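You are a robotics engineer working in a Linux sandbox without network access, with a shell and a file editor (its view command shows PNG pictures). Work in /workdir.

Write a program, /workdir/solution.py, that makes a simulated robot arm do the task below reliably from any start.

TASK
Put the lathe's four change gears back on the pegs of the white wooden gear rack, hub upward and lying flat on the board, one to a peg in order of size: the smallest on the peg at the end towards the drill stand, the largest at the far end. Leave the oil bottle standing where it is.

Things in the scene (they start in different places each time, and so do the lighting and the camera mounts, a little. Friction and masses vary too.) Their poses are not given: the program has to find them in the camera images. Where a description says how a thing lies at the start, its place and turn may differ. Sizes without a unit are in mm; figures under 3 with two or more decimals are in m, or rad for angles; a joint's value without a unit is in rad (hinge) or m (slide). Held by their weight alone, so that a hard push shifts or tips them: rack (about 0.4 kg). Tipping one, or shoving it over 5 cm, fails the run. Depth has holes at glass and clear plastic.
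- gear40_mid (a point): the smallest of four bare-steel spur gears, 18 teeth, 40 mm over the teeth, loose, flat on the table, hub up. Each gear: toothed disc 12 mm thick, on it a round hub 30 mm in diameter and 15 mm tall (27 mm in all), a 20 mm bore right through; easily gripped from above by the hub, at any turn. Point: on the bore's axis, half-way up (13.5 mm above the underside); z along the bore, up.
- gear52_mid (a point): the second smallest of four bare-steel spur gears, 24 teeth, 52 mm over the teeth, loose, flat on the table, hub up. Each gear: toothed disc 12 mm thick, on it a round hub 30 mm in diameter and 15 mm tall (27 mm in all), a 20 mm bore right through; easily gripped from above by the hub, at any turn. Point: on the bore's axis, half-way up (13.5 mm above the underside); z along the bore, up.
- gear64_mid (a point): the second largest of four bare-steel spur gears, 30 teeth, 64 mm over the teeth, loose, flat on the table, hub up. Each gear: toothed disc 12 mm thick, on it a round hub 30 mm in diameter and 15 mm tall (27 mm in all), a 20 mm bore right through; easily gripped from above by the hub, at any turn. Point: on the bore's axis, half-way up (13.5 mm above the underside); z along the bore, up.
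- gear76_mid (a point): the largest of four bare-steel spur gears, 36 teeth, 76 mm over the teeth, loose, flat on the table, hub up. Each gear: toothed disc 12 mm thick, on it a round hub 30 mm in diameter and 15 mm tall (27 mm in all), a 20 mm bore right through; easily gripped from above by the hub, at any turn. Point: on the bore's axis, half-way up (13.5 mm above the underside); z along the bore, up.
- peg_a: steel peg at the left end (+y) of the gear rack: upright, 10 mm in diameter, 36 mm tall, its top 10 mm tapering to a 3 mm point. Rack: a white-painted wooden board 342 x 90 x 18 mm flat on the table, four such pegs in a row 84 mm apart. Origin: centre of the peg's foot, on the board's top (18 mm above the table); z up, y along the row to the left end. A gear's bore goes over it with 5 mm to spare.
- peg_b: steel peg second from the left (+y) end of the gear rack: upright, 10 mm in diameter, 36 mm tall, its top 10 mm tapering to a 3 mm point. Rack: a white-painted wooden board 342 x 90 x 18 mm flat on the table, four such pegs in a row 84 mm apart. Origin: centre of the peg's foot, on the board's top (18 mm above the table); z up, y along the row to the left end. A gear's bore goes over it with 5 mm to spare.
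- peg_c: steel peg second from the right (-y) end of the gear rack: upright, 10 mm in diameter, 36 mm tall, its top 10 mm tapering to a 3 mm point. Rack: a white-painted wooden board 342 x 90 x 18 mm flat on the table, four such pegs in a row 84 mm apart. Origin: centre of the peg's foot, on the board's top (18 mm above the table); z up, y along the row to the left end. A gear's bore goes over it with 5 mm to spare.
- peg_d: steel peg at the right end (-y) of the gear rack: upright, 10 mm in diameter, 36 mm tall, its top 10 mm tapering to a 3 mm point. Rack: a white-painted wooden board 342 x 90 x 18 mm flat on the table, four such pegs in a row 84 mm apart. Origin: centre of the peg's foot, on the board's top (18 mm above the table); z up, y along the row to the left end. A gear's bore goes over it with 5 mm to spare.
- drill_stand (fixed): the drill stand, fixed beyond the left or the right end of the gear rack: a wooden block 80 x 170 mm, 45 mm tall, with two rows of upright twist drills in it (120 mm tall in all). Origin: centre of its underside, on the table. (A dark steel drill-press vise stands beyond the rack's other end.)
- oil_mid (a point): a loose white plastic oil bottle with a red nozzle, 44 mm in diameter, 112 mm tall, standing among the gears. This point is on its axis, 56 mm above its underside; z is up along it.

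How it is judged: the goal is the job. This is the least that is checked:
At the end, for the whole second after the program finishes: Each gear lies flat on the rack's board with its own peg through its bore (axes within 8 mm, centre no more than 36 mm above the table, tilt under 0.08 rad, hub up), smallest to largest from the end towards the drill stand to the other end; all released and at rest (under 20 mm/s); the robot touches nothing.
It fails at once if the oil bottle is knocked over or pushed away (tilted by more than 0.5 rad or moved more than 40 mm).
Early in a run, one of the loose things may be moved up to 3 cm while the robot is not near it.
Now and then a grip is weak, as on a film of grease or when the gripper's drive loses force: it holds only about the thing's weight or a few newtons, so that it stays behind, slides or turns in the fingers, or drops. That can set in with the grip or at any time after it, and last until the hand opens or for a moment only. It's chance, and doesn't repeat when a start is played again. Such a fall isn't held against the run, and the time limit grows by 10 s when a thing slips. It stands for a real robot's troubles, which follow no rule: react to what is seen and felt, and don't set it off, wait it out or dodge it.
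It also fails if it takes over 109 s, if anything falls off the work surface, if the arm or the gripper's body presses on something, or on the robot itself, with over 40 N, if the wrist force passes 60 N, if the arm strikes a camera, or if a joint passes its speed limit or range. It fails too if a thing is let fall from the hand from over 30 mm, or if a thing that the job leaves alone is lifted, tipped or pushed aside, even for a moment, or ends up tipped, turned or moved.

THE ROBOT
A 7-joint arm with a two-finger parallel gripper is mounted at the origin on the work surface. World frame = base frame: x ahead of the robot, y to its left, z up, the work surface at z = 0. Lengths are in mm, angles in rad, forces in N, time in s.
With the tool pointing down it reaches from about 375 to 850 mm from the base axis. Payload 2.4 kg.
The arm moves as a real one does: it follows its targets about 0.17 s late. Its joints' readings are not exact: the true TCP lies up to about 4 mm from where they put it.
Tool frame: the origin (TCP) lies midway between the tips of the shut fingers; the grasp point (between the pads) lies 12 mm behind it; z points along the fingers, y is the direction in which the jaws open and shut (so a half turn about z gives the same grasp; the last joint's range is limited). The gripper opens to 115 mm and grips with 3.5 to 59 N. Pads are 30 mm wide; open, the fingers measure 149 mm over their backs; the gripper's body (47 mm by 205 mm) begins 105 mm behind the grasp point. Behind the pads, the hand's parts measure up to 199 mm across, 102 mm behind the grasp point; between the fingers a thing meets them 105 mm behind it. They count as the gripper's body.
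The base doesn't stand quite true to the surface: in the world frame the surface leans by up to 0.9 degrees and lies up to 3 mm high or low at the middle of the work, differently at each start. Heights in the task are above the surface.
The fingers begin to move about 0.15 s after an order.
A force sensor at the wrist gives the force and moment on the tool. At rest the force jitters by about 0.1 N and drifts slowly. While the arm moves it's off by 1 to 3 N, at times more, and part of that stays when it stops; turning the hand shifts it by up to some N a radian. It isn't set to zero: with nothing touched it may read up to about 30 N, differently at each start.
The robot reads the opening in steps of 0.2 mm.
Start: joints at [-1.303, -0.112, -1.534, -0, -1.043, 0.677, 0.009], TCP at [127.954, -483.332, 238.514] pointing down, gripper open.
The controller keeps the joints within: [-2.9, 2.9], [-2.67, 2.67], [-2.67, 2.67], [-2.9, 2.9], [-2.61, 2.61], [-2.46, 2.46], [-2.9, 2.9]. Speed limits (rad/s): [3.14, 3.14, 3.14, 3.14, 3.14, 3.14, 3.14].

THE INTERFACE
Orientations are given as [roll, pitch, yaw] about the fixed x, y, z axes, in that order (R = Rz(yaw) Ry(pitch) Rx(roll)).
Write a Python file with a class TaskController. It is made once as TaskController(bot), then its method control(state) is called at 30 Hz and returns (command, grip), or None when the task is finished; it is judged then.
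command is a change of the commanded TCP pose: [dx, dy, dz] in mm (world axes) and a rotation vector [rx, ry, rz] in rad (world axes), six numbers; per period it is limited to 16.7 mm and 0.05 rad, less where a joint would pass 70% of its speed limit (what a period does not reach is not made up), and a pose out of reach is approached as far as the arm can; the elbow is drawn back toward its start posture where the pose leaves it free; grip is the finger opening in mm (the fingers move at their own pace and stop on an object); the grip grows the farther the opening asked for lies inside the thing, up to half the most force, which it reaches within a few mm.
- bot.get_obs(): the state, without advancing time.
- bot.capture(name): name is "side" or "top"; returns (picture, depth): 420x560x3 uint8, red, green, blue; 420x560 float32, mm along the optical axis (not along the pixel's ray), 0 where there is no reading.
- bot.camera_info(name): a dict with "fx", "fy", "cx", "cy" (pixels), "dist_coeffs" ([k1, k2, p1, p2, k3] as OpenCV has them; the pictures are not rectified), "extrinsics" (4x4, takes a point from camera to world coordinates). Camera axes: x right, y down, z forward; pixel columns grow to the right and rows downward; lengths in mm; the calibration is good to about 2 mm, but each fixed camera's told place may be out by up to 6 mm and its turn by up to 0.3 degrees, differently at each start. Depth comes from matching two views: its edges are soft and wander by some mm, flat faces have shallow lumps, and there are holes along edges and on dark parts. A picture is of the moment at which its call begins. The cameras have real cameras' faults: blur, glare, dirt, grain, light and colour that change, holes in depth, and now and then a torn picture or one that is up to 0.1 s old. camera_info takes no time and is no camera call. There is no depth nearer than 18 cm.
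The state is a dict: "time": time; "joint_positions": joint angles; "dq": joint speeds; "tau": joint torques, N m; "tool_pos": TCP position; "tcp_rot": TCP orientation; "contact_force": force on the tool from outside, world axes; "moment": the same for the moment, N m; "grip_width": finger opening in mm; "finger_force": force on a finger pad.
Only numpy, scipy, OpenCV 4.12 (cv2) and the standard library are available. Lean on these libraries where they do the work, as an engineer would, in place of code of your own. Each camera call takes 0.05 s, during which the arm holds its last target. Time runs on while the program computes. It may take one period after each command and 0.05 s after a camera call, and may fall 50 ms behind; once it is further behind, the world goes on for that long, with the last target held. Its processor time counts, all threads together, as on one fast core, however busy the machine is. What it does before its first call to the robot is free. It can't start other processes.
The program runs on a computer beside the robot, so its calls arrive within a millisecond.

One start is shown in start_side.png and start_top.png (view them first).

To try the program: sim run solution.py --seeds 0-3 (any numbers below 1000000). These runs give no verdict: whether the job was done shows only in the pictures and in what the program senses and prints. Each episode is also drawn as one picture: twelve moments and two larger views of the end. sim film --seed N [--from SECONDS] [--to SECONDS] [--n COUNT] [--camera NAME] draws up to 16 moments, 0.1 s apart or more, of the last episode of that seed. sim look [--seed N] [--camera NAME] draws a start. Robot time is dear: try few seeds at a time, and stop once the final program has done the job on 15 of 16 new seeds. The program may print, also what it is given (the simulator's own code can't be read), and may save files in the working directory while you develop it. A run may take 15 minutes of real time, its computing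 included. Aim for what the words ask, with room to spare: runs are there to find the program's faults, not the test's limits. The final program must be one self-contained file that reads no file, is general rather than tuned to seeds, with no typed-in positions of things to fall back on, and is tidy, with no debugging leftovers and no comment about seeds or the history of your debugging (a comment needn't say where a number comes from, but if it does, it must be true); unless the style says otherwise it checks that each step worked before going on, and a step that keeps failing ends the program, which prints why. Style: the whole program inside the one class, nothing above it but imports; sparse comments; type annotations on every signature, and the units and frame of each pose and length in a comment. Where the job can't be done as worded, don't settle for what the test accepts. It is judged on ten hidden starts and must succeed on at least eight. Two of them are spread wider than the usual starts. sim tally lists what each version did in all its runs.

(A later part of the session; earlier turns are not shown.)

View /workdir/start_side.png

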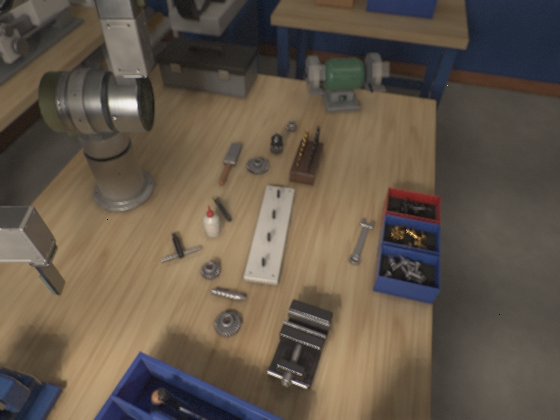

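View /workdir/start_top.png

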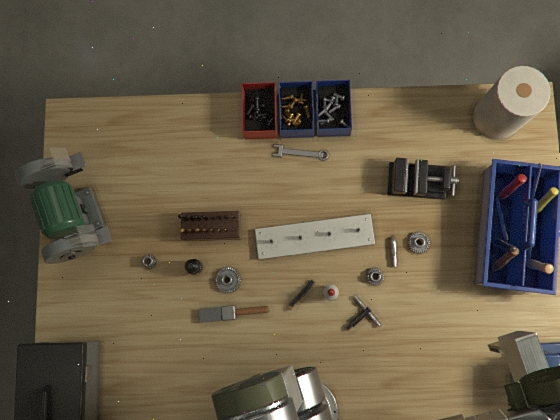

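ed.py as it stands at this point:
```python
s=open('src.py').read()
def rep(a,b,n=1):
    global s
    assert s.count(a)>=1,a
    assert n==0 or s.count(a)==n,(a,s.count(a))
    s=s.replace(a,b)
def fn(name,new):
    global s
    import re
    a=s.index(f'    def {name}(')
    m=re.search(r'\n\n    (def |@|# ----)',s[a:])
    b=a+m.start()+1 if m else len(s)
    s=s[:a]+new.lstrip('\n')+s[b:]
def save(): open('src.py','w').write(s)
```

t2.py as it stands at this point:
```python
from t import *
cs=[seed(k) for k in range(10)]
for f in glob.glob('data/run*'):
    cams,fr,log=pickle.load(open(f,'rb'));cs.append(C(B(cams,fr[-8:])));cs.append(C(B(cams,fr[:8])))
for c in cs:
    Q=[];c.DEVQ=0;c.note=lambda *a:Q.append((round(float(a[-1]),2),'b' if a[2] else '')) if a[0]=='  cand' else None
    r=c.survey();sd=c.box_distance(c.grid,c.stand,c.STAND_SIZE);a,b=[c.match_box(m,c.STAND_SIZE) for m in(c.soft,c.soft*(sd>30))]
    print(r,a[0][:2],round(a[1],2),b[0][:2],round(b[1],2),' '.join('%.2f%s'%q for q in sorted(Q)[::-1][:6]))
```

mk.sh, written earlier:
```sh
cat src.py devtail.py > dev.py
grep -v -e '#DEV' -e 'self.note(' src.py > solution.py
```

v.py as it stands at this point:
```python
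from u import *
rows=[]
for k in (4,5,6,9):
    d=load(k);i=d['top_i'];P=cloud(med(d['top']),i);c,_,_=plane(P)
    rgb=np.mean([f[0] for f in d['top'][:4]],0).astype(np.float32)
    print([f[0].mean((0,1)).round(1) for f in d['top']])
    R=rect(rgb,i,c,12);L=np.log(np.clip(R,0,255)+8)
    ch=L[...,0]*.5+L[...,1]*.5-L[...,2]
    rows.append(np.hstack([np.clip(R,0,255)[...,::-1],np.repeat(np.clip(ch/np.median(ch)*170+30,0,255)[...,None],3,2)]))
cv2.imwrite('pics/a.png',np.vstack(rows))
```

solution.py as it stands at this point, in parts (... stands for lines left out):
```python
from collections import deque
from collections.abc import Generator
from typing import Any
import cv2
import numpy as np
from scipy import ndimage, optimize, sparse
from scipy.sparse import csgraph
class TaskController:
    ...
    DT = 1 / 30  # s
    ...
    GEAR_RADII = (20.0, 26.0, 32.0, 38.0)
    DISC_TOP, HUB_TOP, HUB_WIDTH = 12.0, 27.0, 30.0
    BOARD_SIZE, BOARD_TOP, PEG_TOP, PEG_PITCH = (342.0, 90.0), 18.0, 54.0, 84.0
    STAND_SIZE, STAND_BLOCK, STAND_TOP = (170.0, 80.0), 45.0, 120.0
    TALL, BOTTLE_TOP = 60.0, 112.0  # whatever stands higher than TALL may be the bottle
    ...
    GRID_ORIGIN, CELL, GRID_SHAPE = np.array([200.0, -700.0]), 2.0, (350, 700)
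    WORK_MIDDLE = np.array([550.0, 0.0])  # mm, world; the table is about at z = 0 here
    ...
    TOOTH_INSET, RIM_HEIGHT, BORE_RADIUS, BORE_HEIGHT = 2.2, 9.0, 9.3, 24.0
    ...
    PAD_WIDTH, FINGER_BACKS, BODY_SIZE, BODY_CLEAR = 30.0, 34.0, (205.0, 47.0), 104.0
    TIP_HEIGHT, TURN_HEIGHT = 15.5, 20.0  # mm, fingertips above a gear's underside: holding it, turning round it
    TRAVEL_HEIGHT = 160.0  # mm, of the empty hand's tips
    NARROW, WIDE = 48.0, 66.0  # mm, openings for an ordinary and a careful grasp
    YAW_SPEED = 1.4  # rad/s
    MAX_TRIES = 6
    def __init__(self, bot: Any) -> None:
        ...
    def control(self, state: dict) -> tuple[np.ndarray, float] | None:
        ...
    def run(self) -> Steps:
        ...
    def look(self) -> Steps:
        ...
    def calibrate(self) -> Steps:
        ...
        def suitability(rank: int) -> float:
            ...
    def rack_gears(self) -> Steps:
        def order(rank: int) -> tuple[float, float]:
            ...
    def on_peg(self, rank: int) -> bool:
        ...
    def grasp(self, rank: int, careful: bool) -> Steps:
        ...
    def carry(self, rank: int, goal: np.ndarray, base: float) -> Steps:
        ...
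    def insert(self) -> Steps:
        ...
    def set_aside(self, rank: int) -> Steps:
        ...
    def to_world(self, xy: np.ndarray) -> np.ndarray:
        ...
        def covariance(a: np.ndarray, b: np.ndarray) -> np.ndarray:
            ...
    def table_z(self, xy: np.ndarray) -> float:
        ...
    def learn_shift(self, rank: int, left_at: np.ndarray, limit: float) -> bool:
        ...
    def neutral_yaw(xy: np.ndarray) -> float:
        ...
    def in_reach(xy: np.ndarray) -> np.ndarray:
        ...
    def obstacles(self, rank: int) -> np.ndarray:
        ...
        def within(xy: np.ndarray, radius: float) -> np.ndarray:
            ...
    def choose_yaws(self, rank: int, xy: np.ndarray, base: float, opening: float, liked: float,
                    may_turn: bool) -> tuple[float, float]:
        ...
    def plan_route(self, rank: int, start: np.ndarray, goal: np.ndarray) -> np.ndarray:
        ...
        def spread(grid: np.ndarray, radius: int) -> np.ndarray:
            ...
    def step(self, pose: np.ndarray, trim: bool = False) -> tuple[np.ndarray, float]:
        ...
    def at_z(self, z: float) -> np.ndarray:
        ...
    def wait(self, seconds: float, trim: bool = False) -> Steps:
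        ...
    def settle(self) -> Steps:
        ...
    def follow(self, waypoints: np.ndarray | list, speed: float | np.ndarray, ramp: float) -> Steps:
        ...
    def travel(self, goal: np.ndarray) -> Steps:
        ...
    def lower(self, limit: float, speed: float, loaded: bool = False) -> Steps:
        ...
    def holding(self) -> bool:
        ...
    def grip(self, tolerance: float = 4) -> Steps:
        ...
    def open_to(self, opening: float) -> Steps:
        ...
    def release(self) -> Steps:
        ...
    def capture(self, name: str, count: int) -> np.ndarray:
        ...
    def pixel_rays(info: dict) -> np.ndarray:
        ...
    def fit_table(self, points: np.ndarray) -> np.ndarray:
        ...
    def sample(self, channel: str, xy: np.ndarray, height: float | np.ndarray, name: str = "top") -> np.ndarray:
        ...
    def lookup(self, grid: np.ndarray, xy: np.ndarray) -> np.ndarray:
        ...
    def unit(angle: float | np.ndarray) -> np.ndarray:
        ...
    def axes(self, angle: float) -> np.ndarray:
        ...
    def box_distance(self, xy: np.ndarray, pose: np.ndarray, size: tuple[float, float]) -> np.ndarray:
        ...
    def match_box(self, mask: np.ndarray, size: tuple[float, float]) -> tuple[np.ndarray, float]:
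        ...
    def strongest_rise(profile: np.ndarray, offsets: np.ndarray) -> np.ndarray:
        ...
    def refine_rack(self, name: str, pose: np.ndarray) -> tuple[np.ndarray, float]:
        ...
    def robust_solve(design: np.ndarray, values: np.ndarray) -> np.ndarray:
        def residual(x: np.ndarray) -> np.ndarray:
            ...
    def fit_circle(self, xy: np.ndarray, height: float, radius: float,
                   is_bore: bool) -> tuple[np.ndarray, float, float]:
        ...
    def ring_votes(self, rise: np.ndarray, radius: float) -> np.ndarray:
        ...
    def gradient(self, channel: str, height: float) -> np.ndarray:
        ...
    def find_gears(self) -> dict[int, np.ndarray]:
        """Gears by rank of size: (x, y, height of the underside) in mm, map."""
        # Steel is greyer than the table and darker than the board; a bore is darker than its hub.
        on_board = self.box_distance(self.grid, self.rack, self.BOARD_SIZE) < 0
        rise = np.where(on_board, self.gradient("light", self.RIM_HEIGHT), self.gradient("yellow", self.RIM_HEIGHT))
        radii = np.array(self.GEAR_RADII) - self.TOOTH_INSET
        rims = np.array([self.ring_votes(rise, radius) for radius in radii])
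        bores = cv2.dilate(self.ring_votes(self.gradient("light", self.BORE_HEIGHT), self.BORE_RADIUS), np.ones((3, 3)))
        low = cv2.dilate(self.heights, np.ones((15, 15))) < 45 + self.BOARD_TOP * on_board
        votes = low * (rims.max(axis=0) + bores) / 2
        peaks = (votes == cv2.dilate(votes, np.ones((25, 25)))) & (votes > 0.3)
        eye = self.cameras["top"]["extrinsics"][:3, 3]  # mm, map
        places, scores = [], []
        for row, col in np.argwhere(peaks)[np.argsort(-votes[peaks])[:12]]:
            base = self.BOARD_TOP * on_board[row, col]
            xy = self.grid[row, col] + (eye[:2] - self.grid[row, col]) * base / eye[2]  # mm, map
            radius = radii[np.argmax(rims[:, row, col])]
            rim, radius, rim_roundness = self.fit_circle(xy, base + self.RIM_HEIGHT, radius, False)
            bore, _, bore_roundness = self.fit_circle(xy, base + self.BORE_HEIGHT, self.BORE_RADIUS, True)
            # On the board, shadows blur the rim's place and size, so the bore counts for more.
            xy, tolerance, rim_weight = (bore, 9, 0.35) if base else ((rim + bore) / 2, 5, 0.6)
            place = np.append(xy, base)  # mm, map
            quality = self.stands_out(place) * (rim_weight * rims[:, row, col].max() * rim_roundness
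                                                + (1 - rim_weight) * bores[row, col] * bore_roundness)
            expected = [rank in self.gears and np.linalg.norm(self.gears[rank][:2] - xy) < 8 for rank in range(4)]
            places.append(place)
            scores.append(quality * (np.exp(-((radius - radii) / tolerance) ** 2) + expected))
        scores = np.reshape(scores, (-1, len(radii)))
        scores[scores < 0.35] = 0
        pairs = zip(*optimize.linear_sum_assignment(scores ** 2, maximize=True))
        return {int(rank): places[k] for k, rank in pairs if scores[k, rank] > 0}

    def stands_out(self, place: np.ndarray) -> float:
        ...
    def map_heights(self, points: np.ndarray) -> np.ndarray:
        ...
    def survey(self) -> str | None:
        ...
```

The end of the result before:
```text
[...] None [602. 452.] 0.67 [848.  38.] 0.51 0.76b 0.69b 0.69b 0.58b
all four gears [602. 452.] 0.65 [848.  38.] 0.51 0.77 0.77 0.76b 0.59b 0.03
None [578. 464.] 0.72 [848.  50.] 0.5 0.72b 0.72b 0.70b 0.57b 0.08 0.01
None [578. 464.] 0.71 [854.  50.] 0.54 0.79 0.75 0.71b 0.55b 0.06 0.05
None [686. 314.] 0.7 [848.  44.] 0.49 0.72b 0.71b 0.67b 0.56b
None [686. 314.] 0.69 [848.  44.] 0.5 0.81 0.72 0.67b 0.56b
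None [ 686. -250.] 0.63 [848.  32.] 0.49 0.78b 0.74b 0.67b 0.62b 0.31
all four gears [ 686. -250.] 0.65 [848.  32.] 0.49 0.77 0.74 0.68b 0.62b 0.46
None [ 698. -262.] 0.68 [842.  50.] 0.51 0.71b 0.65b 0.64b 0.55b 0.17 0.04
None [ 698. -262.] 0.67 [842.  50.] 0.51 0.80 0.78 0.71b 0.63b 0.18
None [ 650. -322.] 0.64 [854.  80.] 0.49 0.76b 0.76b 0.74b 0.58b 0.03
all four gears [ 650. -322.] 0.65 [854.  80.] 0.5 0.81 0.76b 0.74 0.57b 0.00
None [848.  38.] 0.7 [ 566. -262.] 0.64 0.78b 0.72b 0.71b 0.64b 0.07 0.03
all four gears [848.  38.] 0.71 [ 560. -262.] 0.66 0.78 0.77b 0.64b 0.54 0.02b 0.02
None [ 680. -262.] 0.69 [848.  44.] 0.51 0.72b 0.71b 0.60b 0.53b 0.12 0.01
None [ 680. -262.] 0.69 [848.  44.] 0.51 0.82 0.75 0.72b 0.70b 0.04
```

```bash
cd /workdir; python3 - <<'E'
from ed import rep,save
rep("# Unlike the vise, the stand's block is brown and has a flat top.","# Unlike the vise, the stand's block is brown with a flat top; unlike the bins, it is off to one side.")
rep('''            brown = np.interp(self.sample("red", self.grid, self.STAND_BLOCK), (-0.35, 0), (0.2, 1))
''','''            red = self.sample("red", self.grid, self.STAND_BLOCK)
            brown = np.interp(red, (-0.35, -0.03, 0.35, 0.6), (0.1, 1, 1, 0.1))
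            aside = np.abs(self.grid[..., 1] - rack[1]) > 0.4 * self.BOARD_SIZE[0]
''')
rep("brown * flat","brown * flat * aside",2)
rep("xy, tolerance, rim_weight = (bore, 9, 0.35) if base else ((rim + bore) / 2, 5, 0.6)","xy, rim_weight, size_weight = (bore, 0.35, 0.25) if base else ((rim + bore) / 2, 0.6, 1.0)")
rep("            scores.append(quality * (np.exp(-((radius - radii) / tolerance) ** 2) + expected))","            misfit = 1 - np.exp(-((radius - radii) / 5) ** 2)\n            scores.append(quality * (1 - size_weight * misfit + expected))")
save()
E
sh mk.sh; python3 t2.py
```

```text
None [ 632. -244.] 0.66 [ 812. -130.] 0.17 0.82 0.81 0.71 0.67 0.17
None [668. 362.] 0.56 [ 668. -358.] 0.07 0.81 0.80 0.80 0.80 0.08
None [644. 392.] 0.64 [ 710. -358.] 0.09 0.82 0.82 0.75 0.75 0.01
None [542. 410.] 0.67 [ 698. -394.] 0.2 0.84 0.83 0.80 0.77 0.09 0.05
None [686. 320.] 0.72 [ 710. -406.] 0.23 0.82 0.81 0.79 0.70 0.22b
None [548. 338.] 0.54 [ 662. -412.] 0.09 0.83 0.81 0.76 0.73 0.20 0.06
None [542. 458.] 0.67 [ 860. -118.] 0.09 0.84 0.84 0.81 0.81
None [656. 338.] 0.66 [ 818. -400.] 0.15 0.81 0.80 0.75 0.72 0.00
None [ 596. -406.] 0.58 [ 872. -142.] 0.2 0.84 0.83 0.82 0.80 0.03
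None [620. 428.] 0.69 [ 722. -394.] 0.12 0.80 0.78 0.78 0.74 0.22 0.11
None [602. 452.] 0.68 [ 680. -382.] 0.09 0.76b 0.69b 0.69b 0.58b
None [602. 452.] 0.66 [ 680. -382.] 0.09 0.77 0.77 0.76b 0.59b 0.03
None [578. 464.] 0.71 [860. -64.] 0.41 0.72b 0.72b 0.70b 0.57b 0.08 0.01
None [578. 464.] 0.7 [860. -64.] 0.4 0.79 0.75 0.71b 0.55b 0.06 0.05
None [686. 314.] 0.7 [812. 134.] 0.17 0.72b 0.71b 0.67b 0.56b
None [686. 314.] 0.69 [812. 134.] 0.17 0.81 0.72 0.67b 0.56b
None [ 686. -250.] 0.65 [626. 422.] 0.07 0.78b 0.74b 0.67b 0.62b 0.31
None [ 686. -250.] 0.67 [632. 416.] 0.07 0.77 0.74 0.68b 0.62b 0.46
None [ 698. -262.] 0.68 [662. 416.] 0.1 0.71b 0.65b 0.64b 0.55b 0.17 0.04
None [ 698. -262.] 0.67 [668. 416.] 0.1 0.80 0.78 0.71b 0.63b 0.18
None [ 650. -322.] 0.62 [ 836. -106.] 0.15 0.76b 0.76b 0.74b 0.58b 0.03
None [ 650. -322.] 0.63 [ 854. -112.] 0.14 0.81 0.76b 0.74 0.57b 0.00
None [ 566. -262.] 0.5 [848. -88.] 0.44 0.78b 0.72b 0.71b 0.64b 0.07 0.03
None [ 560. -268.] 0.52 [854. -82.] 0.44 0.78 0.77b 0.64b 0.54 0.02b 0.02
None [ 680. -262.] 0.68 [854. -82.] 0.21 0.72b 0.71b 0.60b 0.53b 0.12 0.01
None [ 680. -262.] 0.68 [854. -82.] 0.21 0.82 0.75 0.72b 0.70b 0.04
```

```bash
cd /workdir; python3 - <<'E'
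from ed import rep,save
rep("# Unlike the vise, the stand's block is brown with a flat top; unlike the bins, it is off to one side.","# Unlike the vise, the stand's block is brown with a flat top. Parts in the blue bins don't count.")
rep("np.interp(red, (-0.35, -0.03, 0.35, 0.6), (0.1, 1, 1, 0.1))","np.interp(red, (-0.35, -0.03), (0.1, 1))")
rep("            aside = np.abs(","            in_bin = cv2.morphologyEx(np.uint8(red < -0.7), cv2.MORPH_CLOSE, np.ones((51, 51)))\n            aside = np.abs(")
rep("brown * flat * aside","brown * flat * aside * (1 - in_bin)",2)
save()
E
sh mk.sh; cat >> t2.py <<'E'
cv2.imwrite('pics/a.png',np.vstack([np.hstack([c.soft*255,np.clip(c.sample('red',c.grid,45)*120+150,0,255)]) for c in(cs[1],cs[2],cs[12],cs[22])]).astype(np.uint8))
E
python3 t2.py | cut -c1-50
```

View /workdir/pics/a.png

```text
None [ 632. -244.] 0.67 [716. 302.] 0.08 0.82 0.81
None [668. 362.] 0.56 [ 668. -358.] 0.07 0.81 0.80
None [644. 392.] 0.65 [ 710. -358.] 0.09 0.82 0.82
None [542. 410.] 0.67 [ 698. -394.] 0.21 0.84 0.83
None [686. 320.] 0.73 [812. 128.] 0.28 0.82 0.81 0
None [548. 338.] 0.54 [ 662. -412.] 0.09 0.83 0.81
None [542. 458.] 0.67 [ 710. -406.] 0.09 0.84 0.84
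None [656. 338.] 0.69 [ 818. -400.] 0.15 0.81 0.80
None [ 596. -406.] 0.63 [704. 350.] 0.08 0.84 0.83
None [620. 428.] 0.7 [ 722. -394.] 0.12 0.80 0.78 
None [602. 452.] 0.69 [ 680. -382.] 0.09 0.76b 0.6
None [602. 452.] 0.67 [ 680. -382.] 0.09 0.77 0.77
None [578. 464.] 0.72 [ 668. -358.] 0.19 0.72b 0.7
None [578. 464.] 0.71 [ 668. -358.] 0.19 0.79 0.75
None [686. 314.] 0.7 [812. 134.] 0.19 0.72b 0.71b 
None [686. 314.] 0.7 [812. 134.] 0.19 0.81 0.72 0.
None [ 686. -250.] 0.66 [626. 422.] 0.07 0.78b 0.7
None [ 686. -250.] 0.67 [632. 416.] 0.07 0.77 0.74
None [ 698. -262.] 0.69 [662. 416.] 0.1 0.71b 0.65
None [ 698. -262.] 0.68 [668. 416.] 0.1 0.80 0.78 
None [ 650. -322.] 0.65 [632. 410.] 0.11 0.76b 0.7
None [ 650. -322.] 0.66 [632. 410.] 0.11 0.81 0.76
None [ 566. -262.] 0.64 [ 848. -118.] 0.38 0.78b 0
None [ 560. -262.] 0.66 [ 848. -124.] 0.38 0.78 0.
None [ 680. -262.] 0.69 [770. 434.] 0.1 0.72b 0.71
None [ 680. -262.] 0.69 [770. 434.] 0.1 0.82 0.75
```

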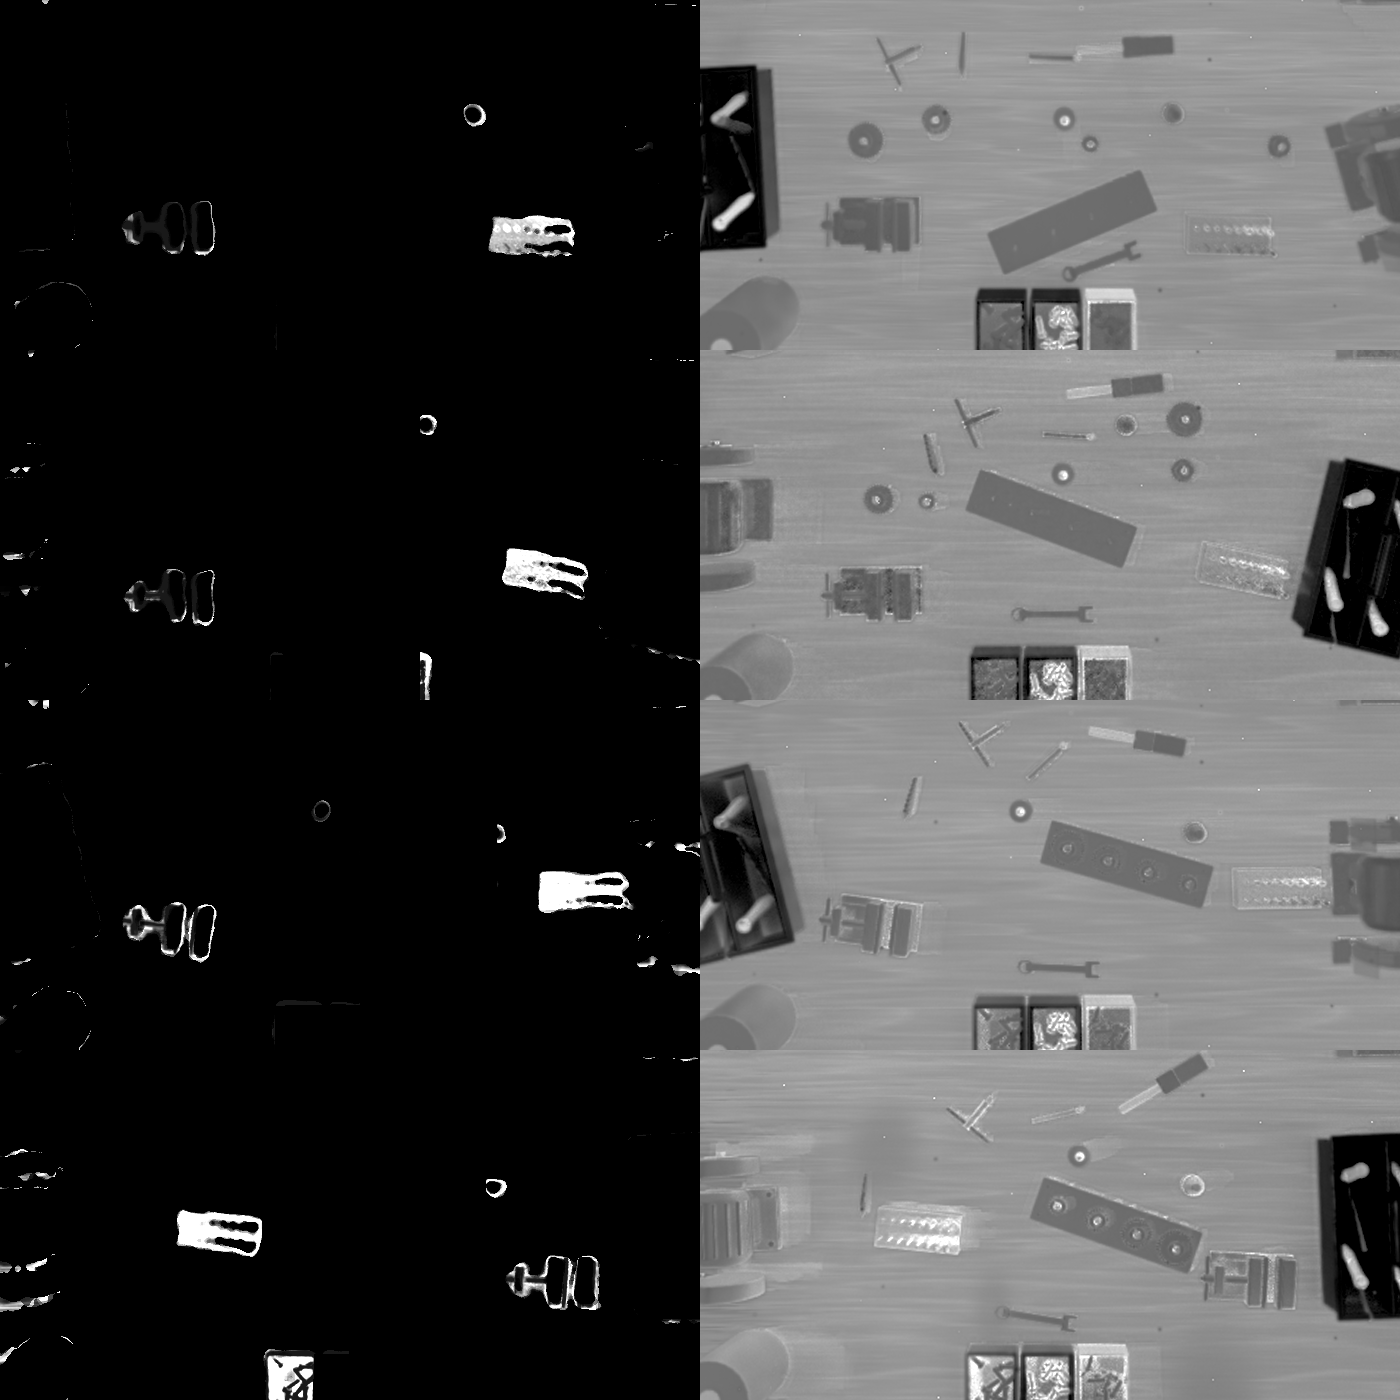

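```bash
cd /workdir; grep -n -i -e DEV -e 'note' -e soft -e seed solution.py; awk 'length>120{print FNR": "length}' solution.py; sim run solution.py --seeds 100-107
cat > ends.py <<'E'
import cv2,glob,sys,os,numpy as np
ims=[]
for k in range(int(sys.argv[1]),int(sys.argv[1])+8):
    im=cv2.imread(max(glob.glob(f'pics/film_*_{k}.png'),key=os.path.getmtime))[800:1020,110:520]
    im=cv2.resize(im,None,fx=2,fy=2,interpolation=cv2.INTER_CUBIC);cv2.putText(im,str(k),(5,25),0,.9,(0,255,255),2);ims.append(im)
cv2.imwrite('pics/a.png',np.vstack([np.hstack(ims[i:i+2]) for i in range(0,8,2)]))
E
python3 ends.py 100
```

View /workdir/pics/a.png

```text
seed 100: ran (73.81 s, 1.61 s of it while the program computed)
  peaks (forces smoothed over 0.04 s; joint_speed as a share of its limit): {'wrist_N': 18.1, 'joint_speed': 0.45}
  printed:
    All four gears are on their pegs.
seed 101: ran (74.77 s, 1.6 s of it while the program computed)
  peaks (forces smoothed over 0.04 s; joint_speed as a share of its limit): {'wrist_N': 14.15, 'joint_speed': 0.61}
  printed:
    All four gears are on their pegs.
seed 102: ran (75.52 s, 1.62 s of it while the program computed)
  peaks (forces smoothed over 0.04 s; joint_speed as a share of its limit): {'wrist_N': 13.87, 'joint_speed': 0.45}
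  printed:
    All four gears are on their pegs.
seed 103: ran (71.58 s, 1.58 s of it while the program computed)
  peaks (forces smoothed over 0.04 s; joint_speed as a share of its limit): {'wrist_N': 20.16, 'joint_speed': 0.45}
  printed:
    All four gears are on their pegs.
seed 104: ran (73.92 s, 1.42 s of it while the program computed)
  peaks (forces smoothed over 0.04 s; joint_speed as a share of its limit): {'wrist_N': 11.98, 'joint_speed': 0.57}
  printed:
    All four gears are on their pegs.
seed 105: ran (72.95 s, 1.48 s of it while the program computed)
  peaks (forces smoothed over 0.04 s; joint_speed as a share of its limit): {'wrist_N': 17.14, 'joint_speed': 0.45}
  printed:
    All four gears are on their pegs.
seed 106: ran (68.62 s, 1.48 s of it while the program computed)
  peaks (forces smoothed over 0.04 s; joint_speed as a share of its limit): {'wrist_N': 19.44, 'joint_speed': 0.45}
  printed:
    All four gears are on their pegs.
seed 107: ran (75.89 s, 1.52 s of it while the program computed)
  peaks (forces smoothed over 0.04 s; joint_speed as a share of its limit): {'wrist_N': 17.76, 'joint_speed': 0.45}
  printed:
    All four gears are on their pegs.
seed 100 drawn, picture: /workdir/pics/film_49_100.png
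seed 101 drawn, picture: /workdir/pics/film_49_101.png
seed 102 drawn, picture: /workdir/pics/film_49_102.png
seed 103 drawn, picture: /workdir/pics/film_49_103.png
seed 104 drawn, picture: /workdir/pics/film_49_104.png
seed 105 drawn, picture: /workdir/pics/film_49_105.png
seed 106 drawn, picture: /workdir/pics/film_49_106.png
seed 107 drawn, picture: /workdir/pics/film_49_107.png
8 run
```

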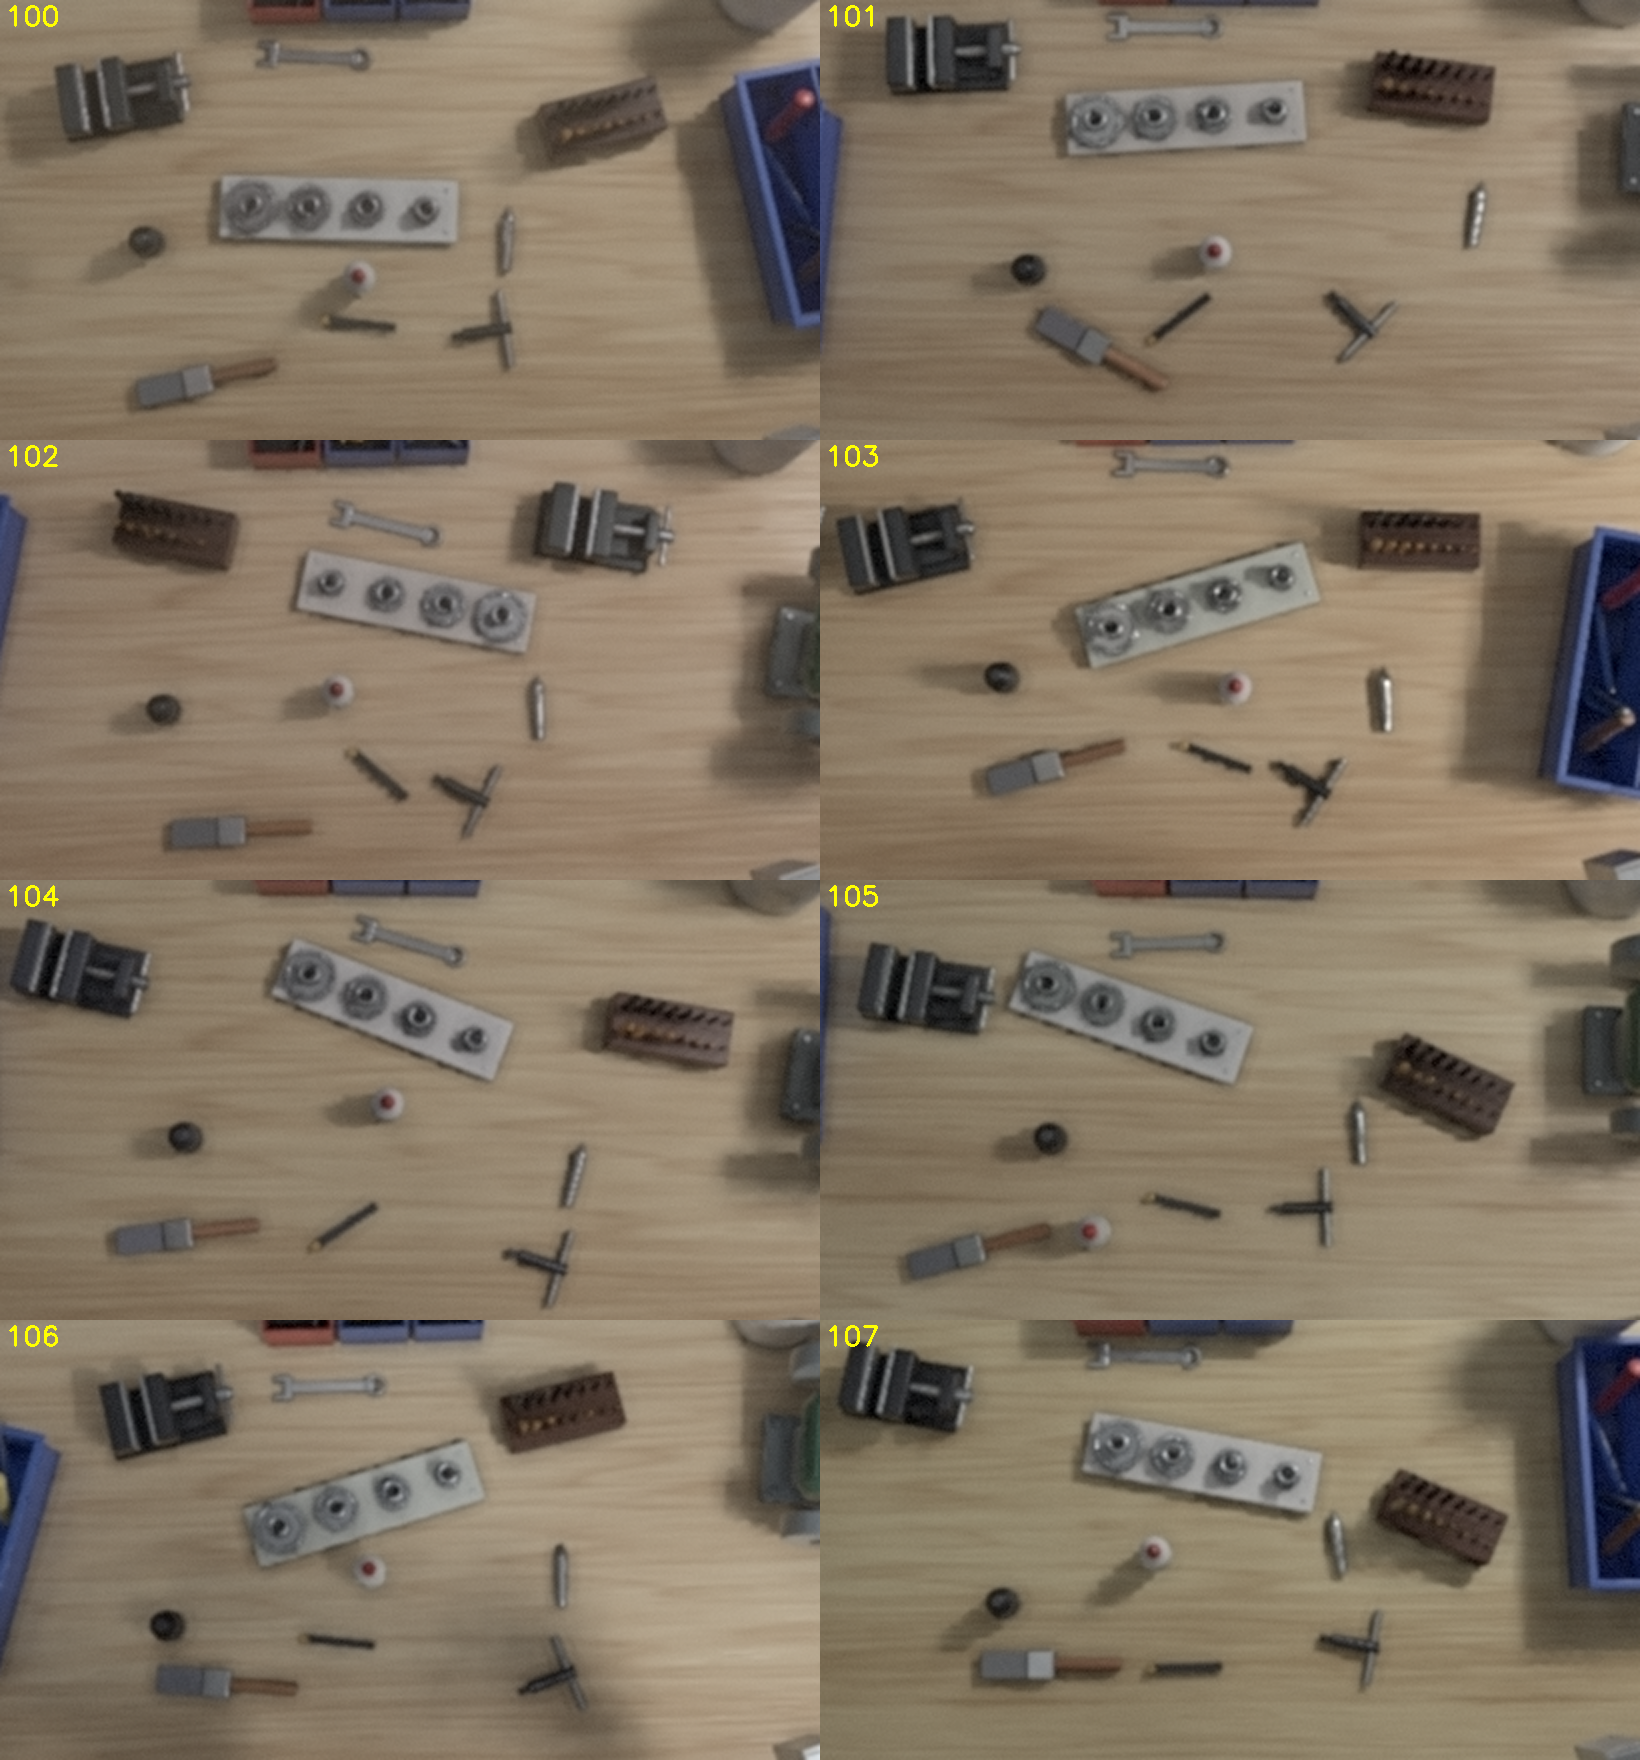

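```bash
cd /workdir; sim run solution.py --seeds 108-115 | grep -v drawn; python3 ends.py 108; sim tally
```

View /workdir/pics/a.png

```text
seed 108: ran (74.73 s, 1.52 s of it while the program computed)
  peaks (forces smoothed over 0.04 s; joint_speed as a share of its limit): {'wrist_N': 14.86, 'joint_speed': 0.45}
  printed:
    All four gears are on their pegs.
seed 109: ran (74.13 s, 1.57 s of it while the program computed)
  peaks (forces smoothed over 0.04 s; joint_speed as a share of its limit): {'wrist_N': 14.47, 'joint_speed': 0.45}
  printed:
    All four gears are on their pegs.
seed 110: ran (73.88 s, 1.64 s of it while the program computed)
  peaks (forces smoothed over 0.04 s; joint_speed as a share of its limit): {'wrist_N': 14.73, 'joint_speed': 0.45}
  printed:
    All four gears are on their pegs.
seed 111: ran (73.08 s, 1.52 s of it while the program computed)
  peaks (forces smoothed over 0.04 s; joint_speed as a share of its limit): {'wrist_N': 12.71, 'joint_speed': 0.45}
  printed:
    All four gears are on their pegs.
seed 112: ran (80.62 s, 1.78 s of it while the program computed)
  peaks (forces smoothed over 0.04 s; joint_speed as a share of its limit): {'wrist_N': 21.78, 'joint_speed': 0.45}
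  printed:
    All four gears are on their pegs.
seed 113: ran (75.75 s, 1.55 s of it while the program computed)
  peaks (forces smoothed over 0.04 s; joint_speed as a share of its limit): {'wrist_N': 15.18, 'joint_speed': 0.53}
  printed:
    All four gears are on their pegs.
seed 114: ran (72.93 s, 1.59 s of it while the program computed)
  peaks (forces smoothed over 0.04 s; joint_speed as a share of its limit): {'wrist_N': 16.87, 'joint_speed': 0.45}
  printed:
    All four gears are on their pegs.
seed 115: ran (84.0 s, 1.73 s of it while the program computed)
  peaks (forces smoothed over 0.04 s; joint_speed as a share of its limit): {'wrist_N': 16.46, 'joint_speed': 0.45}
  printed:
    The 40 mm gear slipped out of the fingers: looking again.
    All four gears are on their pegs.
8 run
version 1, grab.py: 10 runs, on seeds 0-9; peak wrist force 1 N, highest fall 0 mm, largest shift of a thing to be left alone 0 mm
version 2, dyn.py: 1 runs, on seeds 0; peak wrist force 10 N, highest fall 0 mm, largest shift of a thing to be left alone 0 mm
version 3, dev.py: 2 runs, on seeds 0-1; peak wrist force 26 N, highest fall 0 mm, largest shift of a thing to be left alone 0 mm
version 4, dev.py: 4 runs, on seeds 1-4; peak wrist force 20 N, highest fall 0 mm, largest shift of a thing to be left alone 0 mm
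version 5, dev.py: 6 runs, on seeds 5-10; peak wrist force 18 N, highest fall 0 mm, largest shift of a thing to be left alone 0 mm
version 6, drop.py: 4 runs, on seeds 11-14; peak wrist force 21 N, highest fall 34 mm, largest shift of a thing to be left alone 0 mm
version 7, drop.py: 6 runs, on seeds 12-17; peak wrist force 22 N, highest fall 35 mm, largest shift of a thing to be left alone 0 mm
version 8, dev.py: 8 runs, on seeds 15,17-23; peak wrist force 23 N, highest fall 0 mm, largest shift of a thing to be left alone 0 mm
version 9, solution.py as it stands: 16 runs, on seeds 100-115; peak wrist force 22 N, highest fall 0 mm, largest shift of a thing to be left alone 0 mm
```

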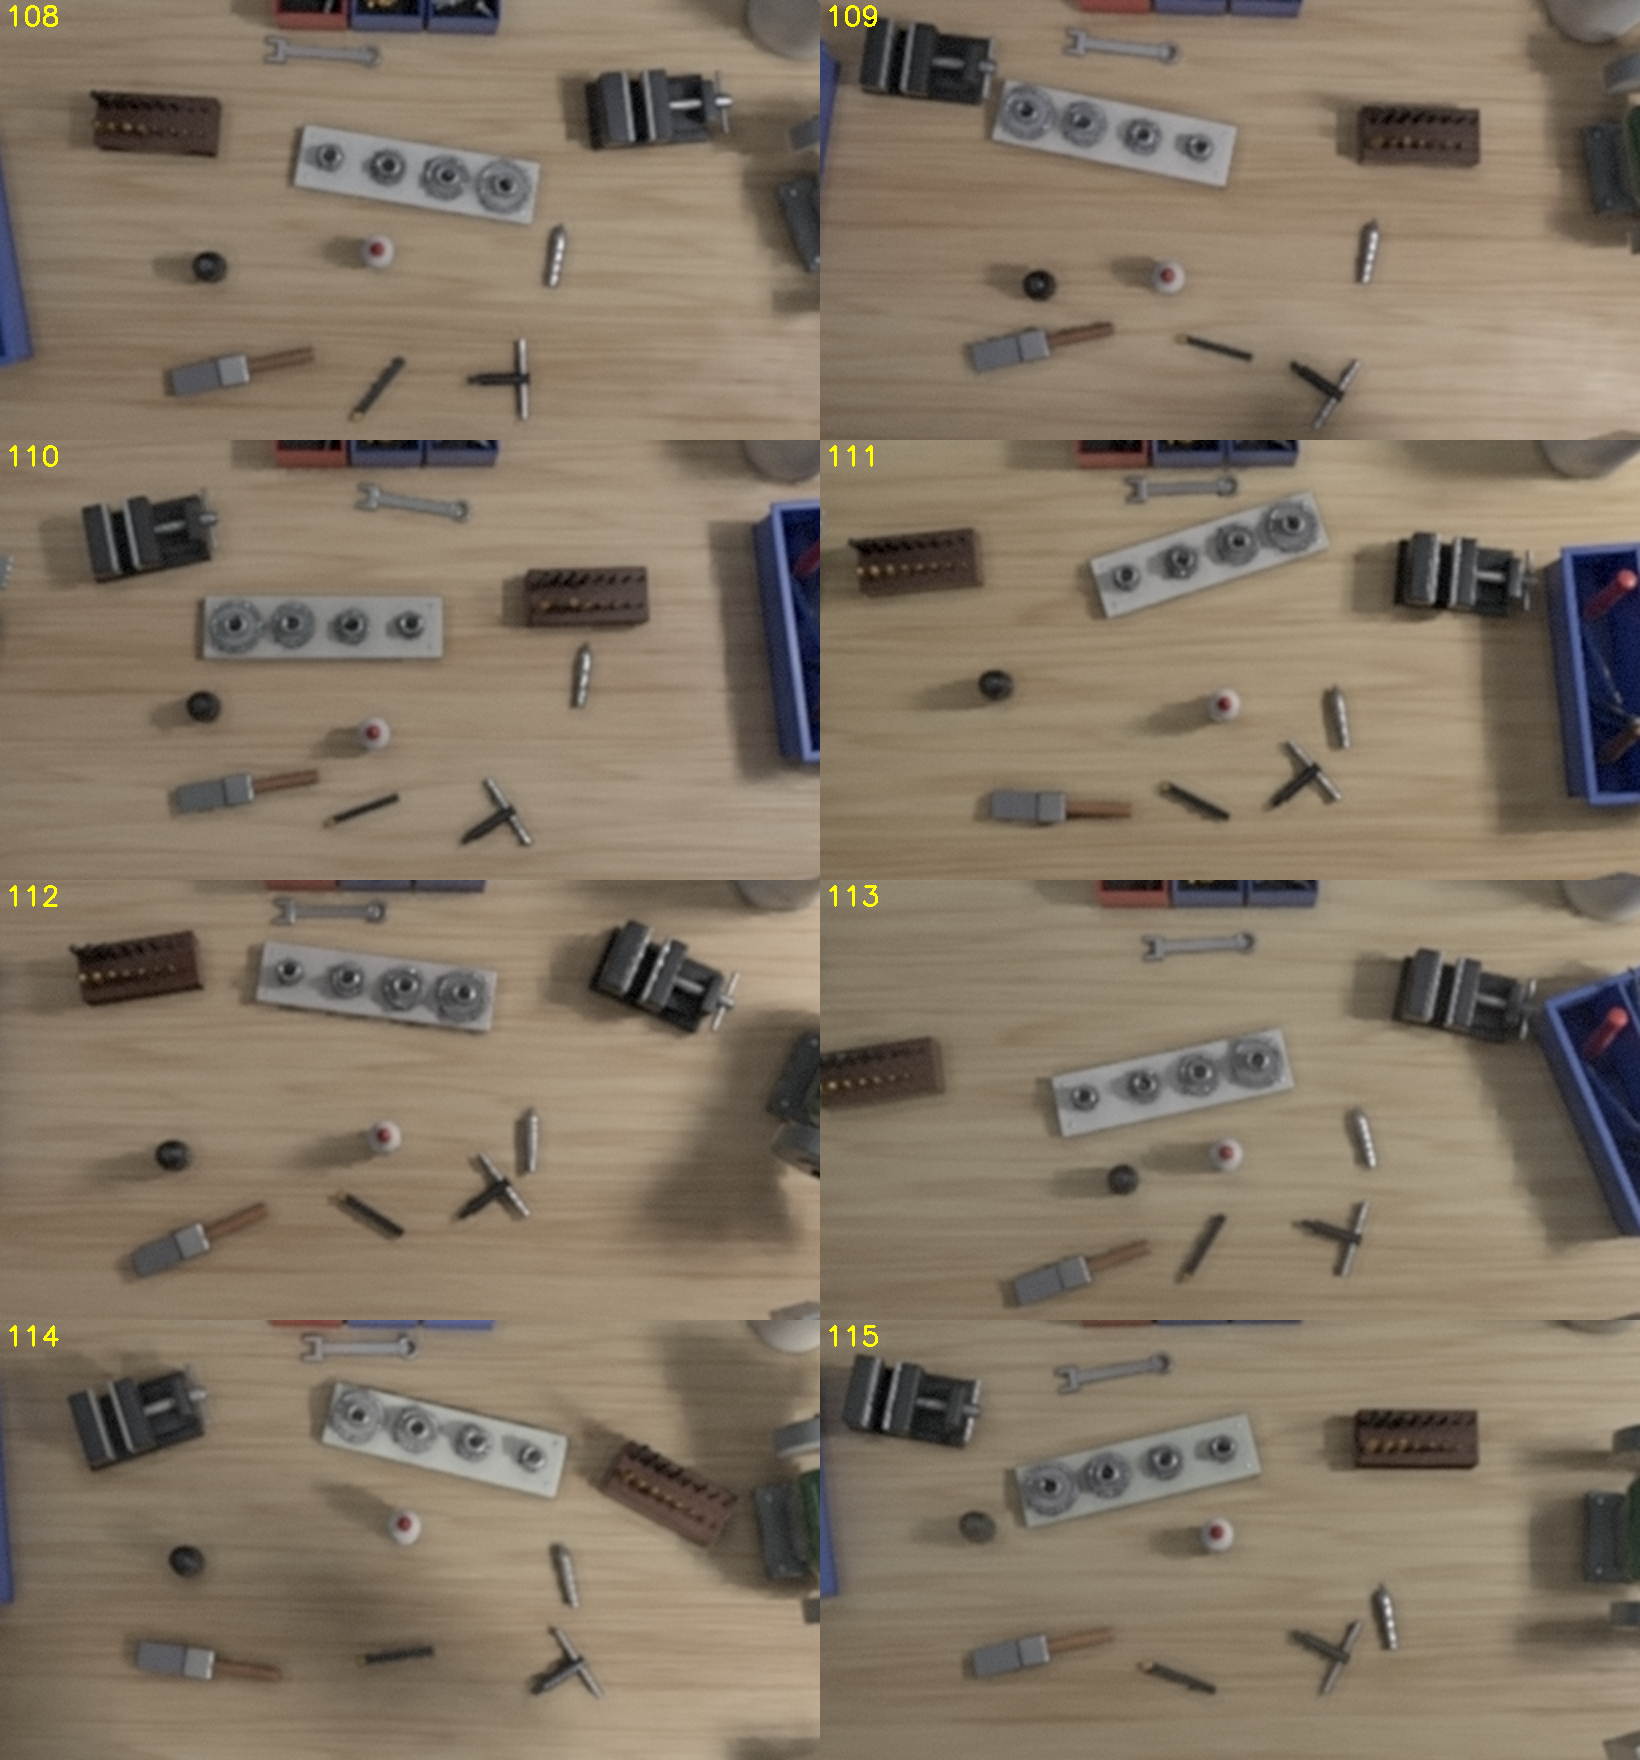

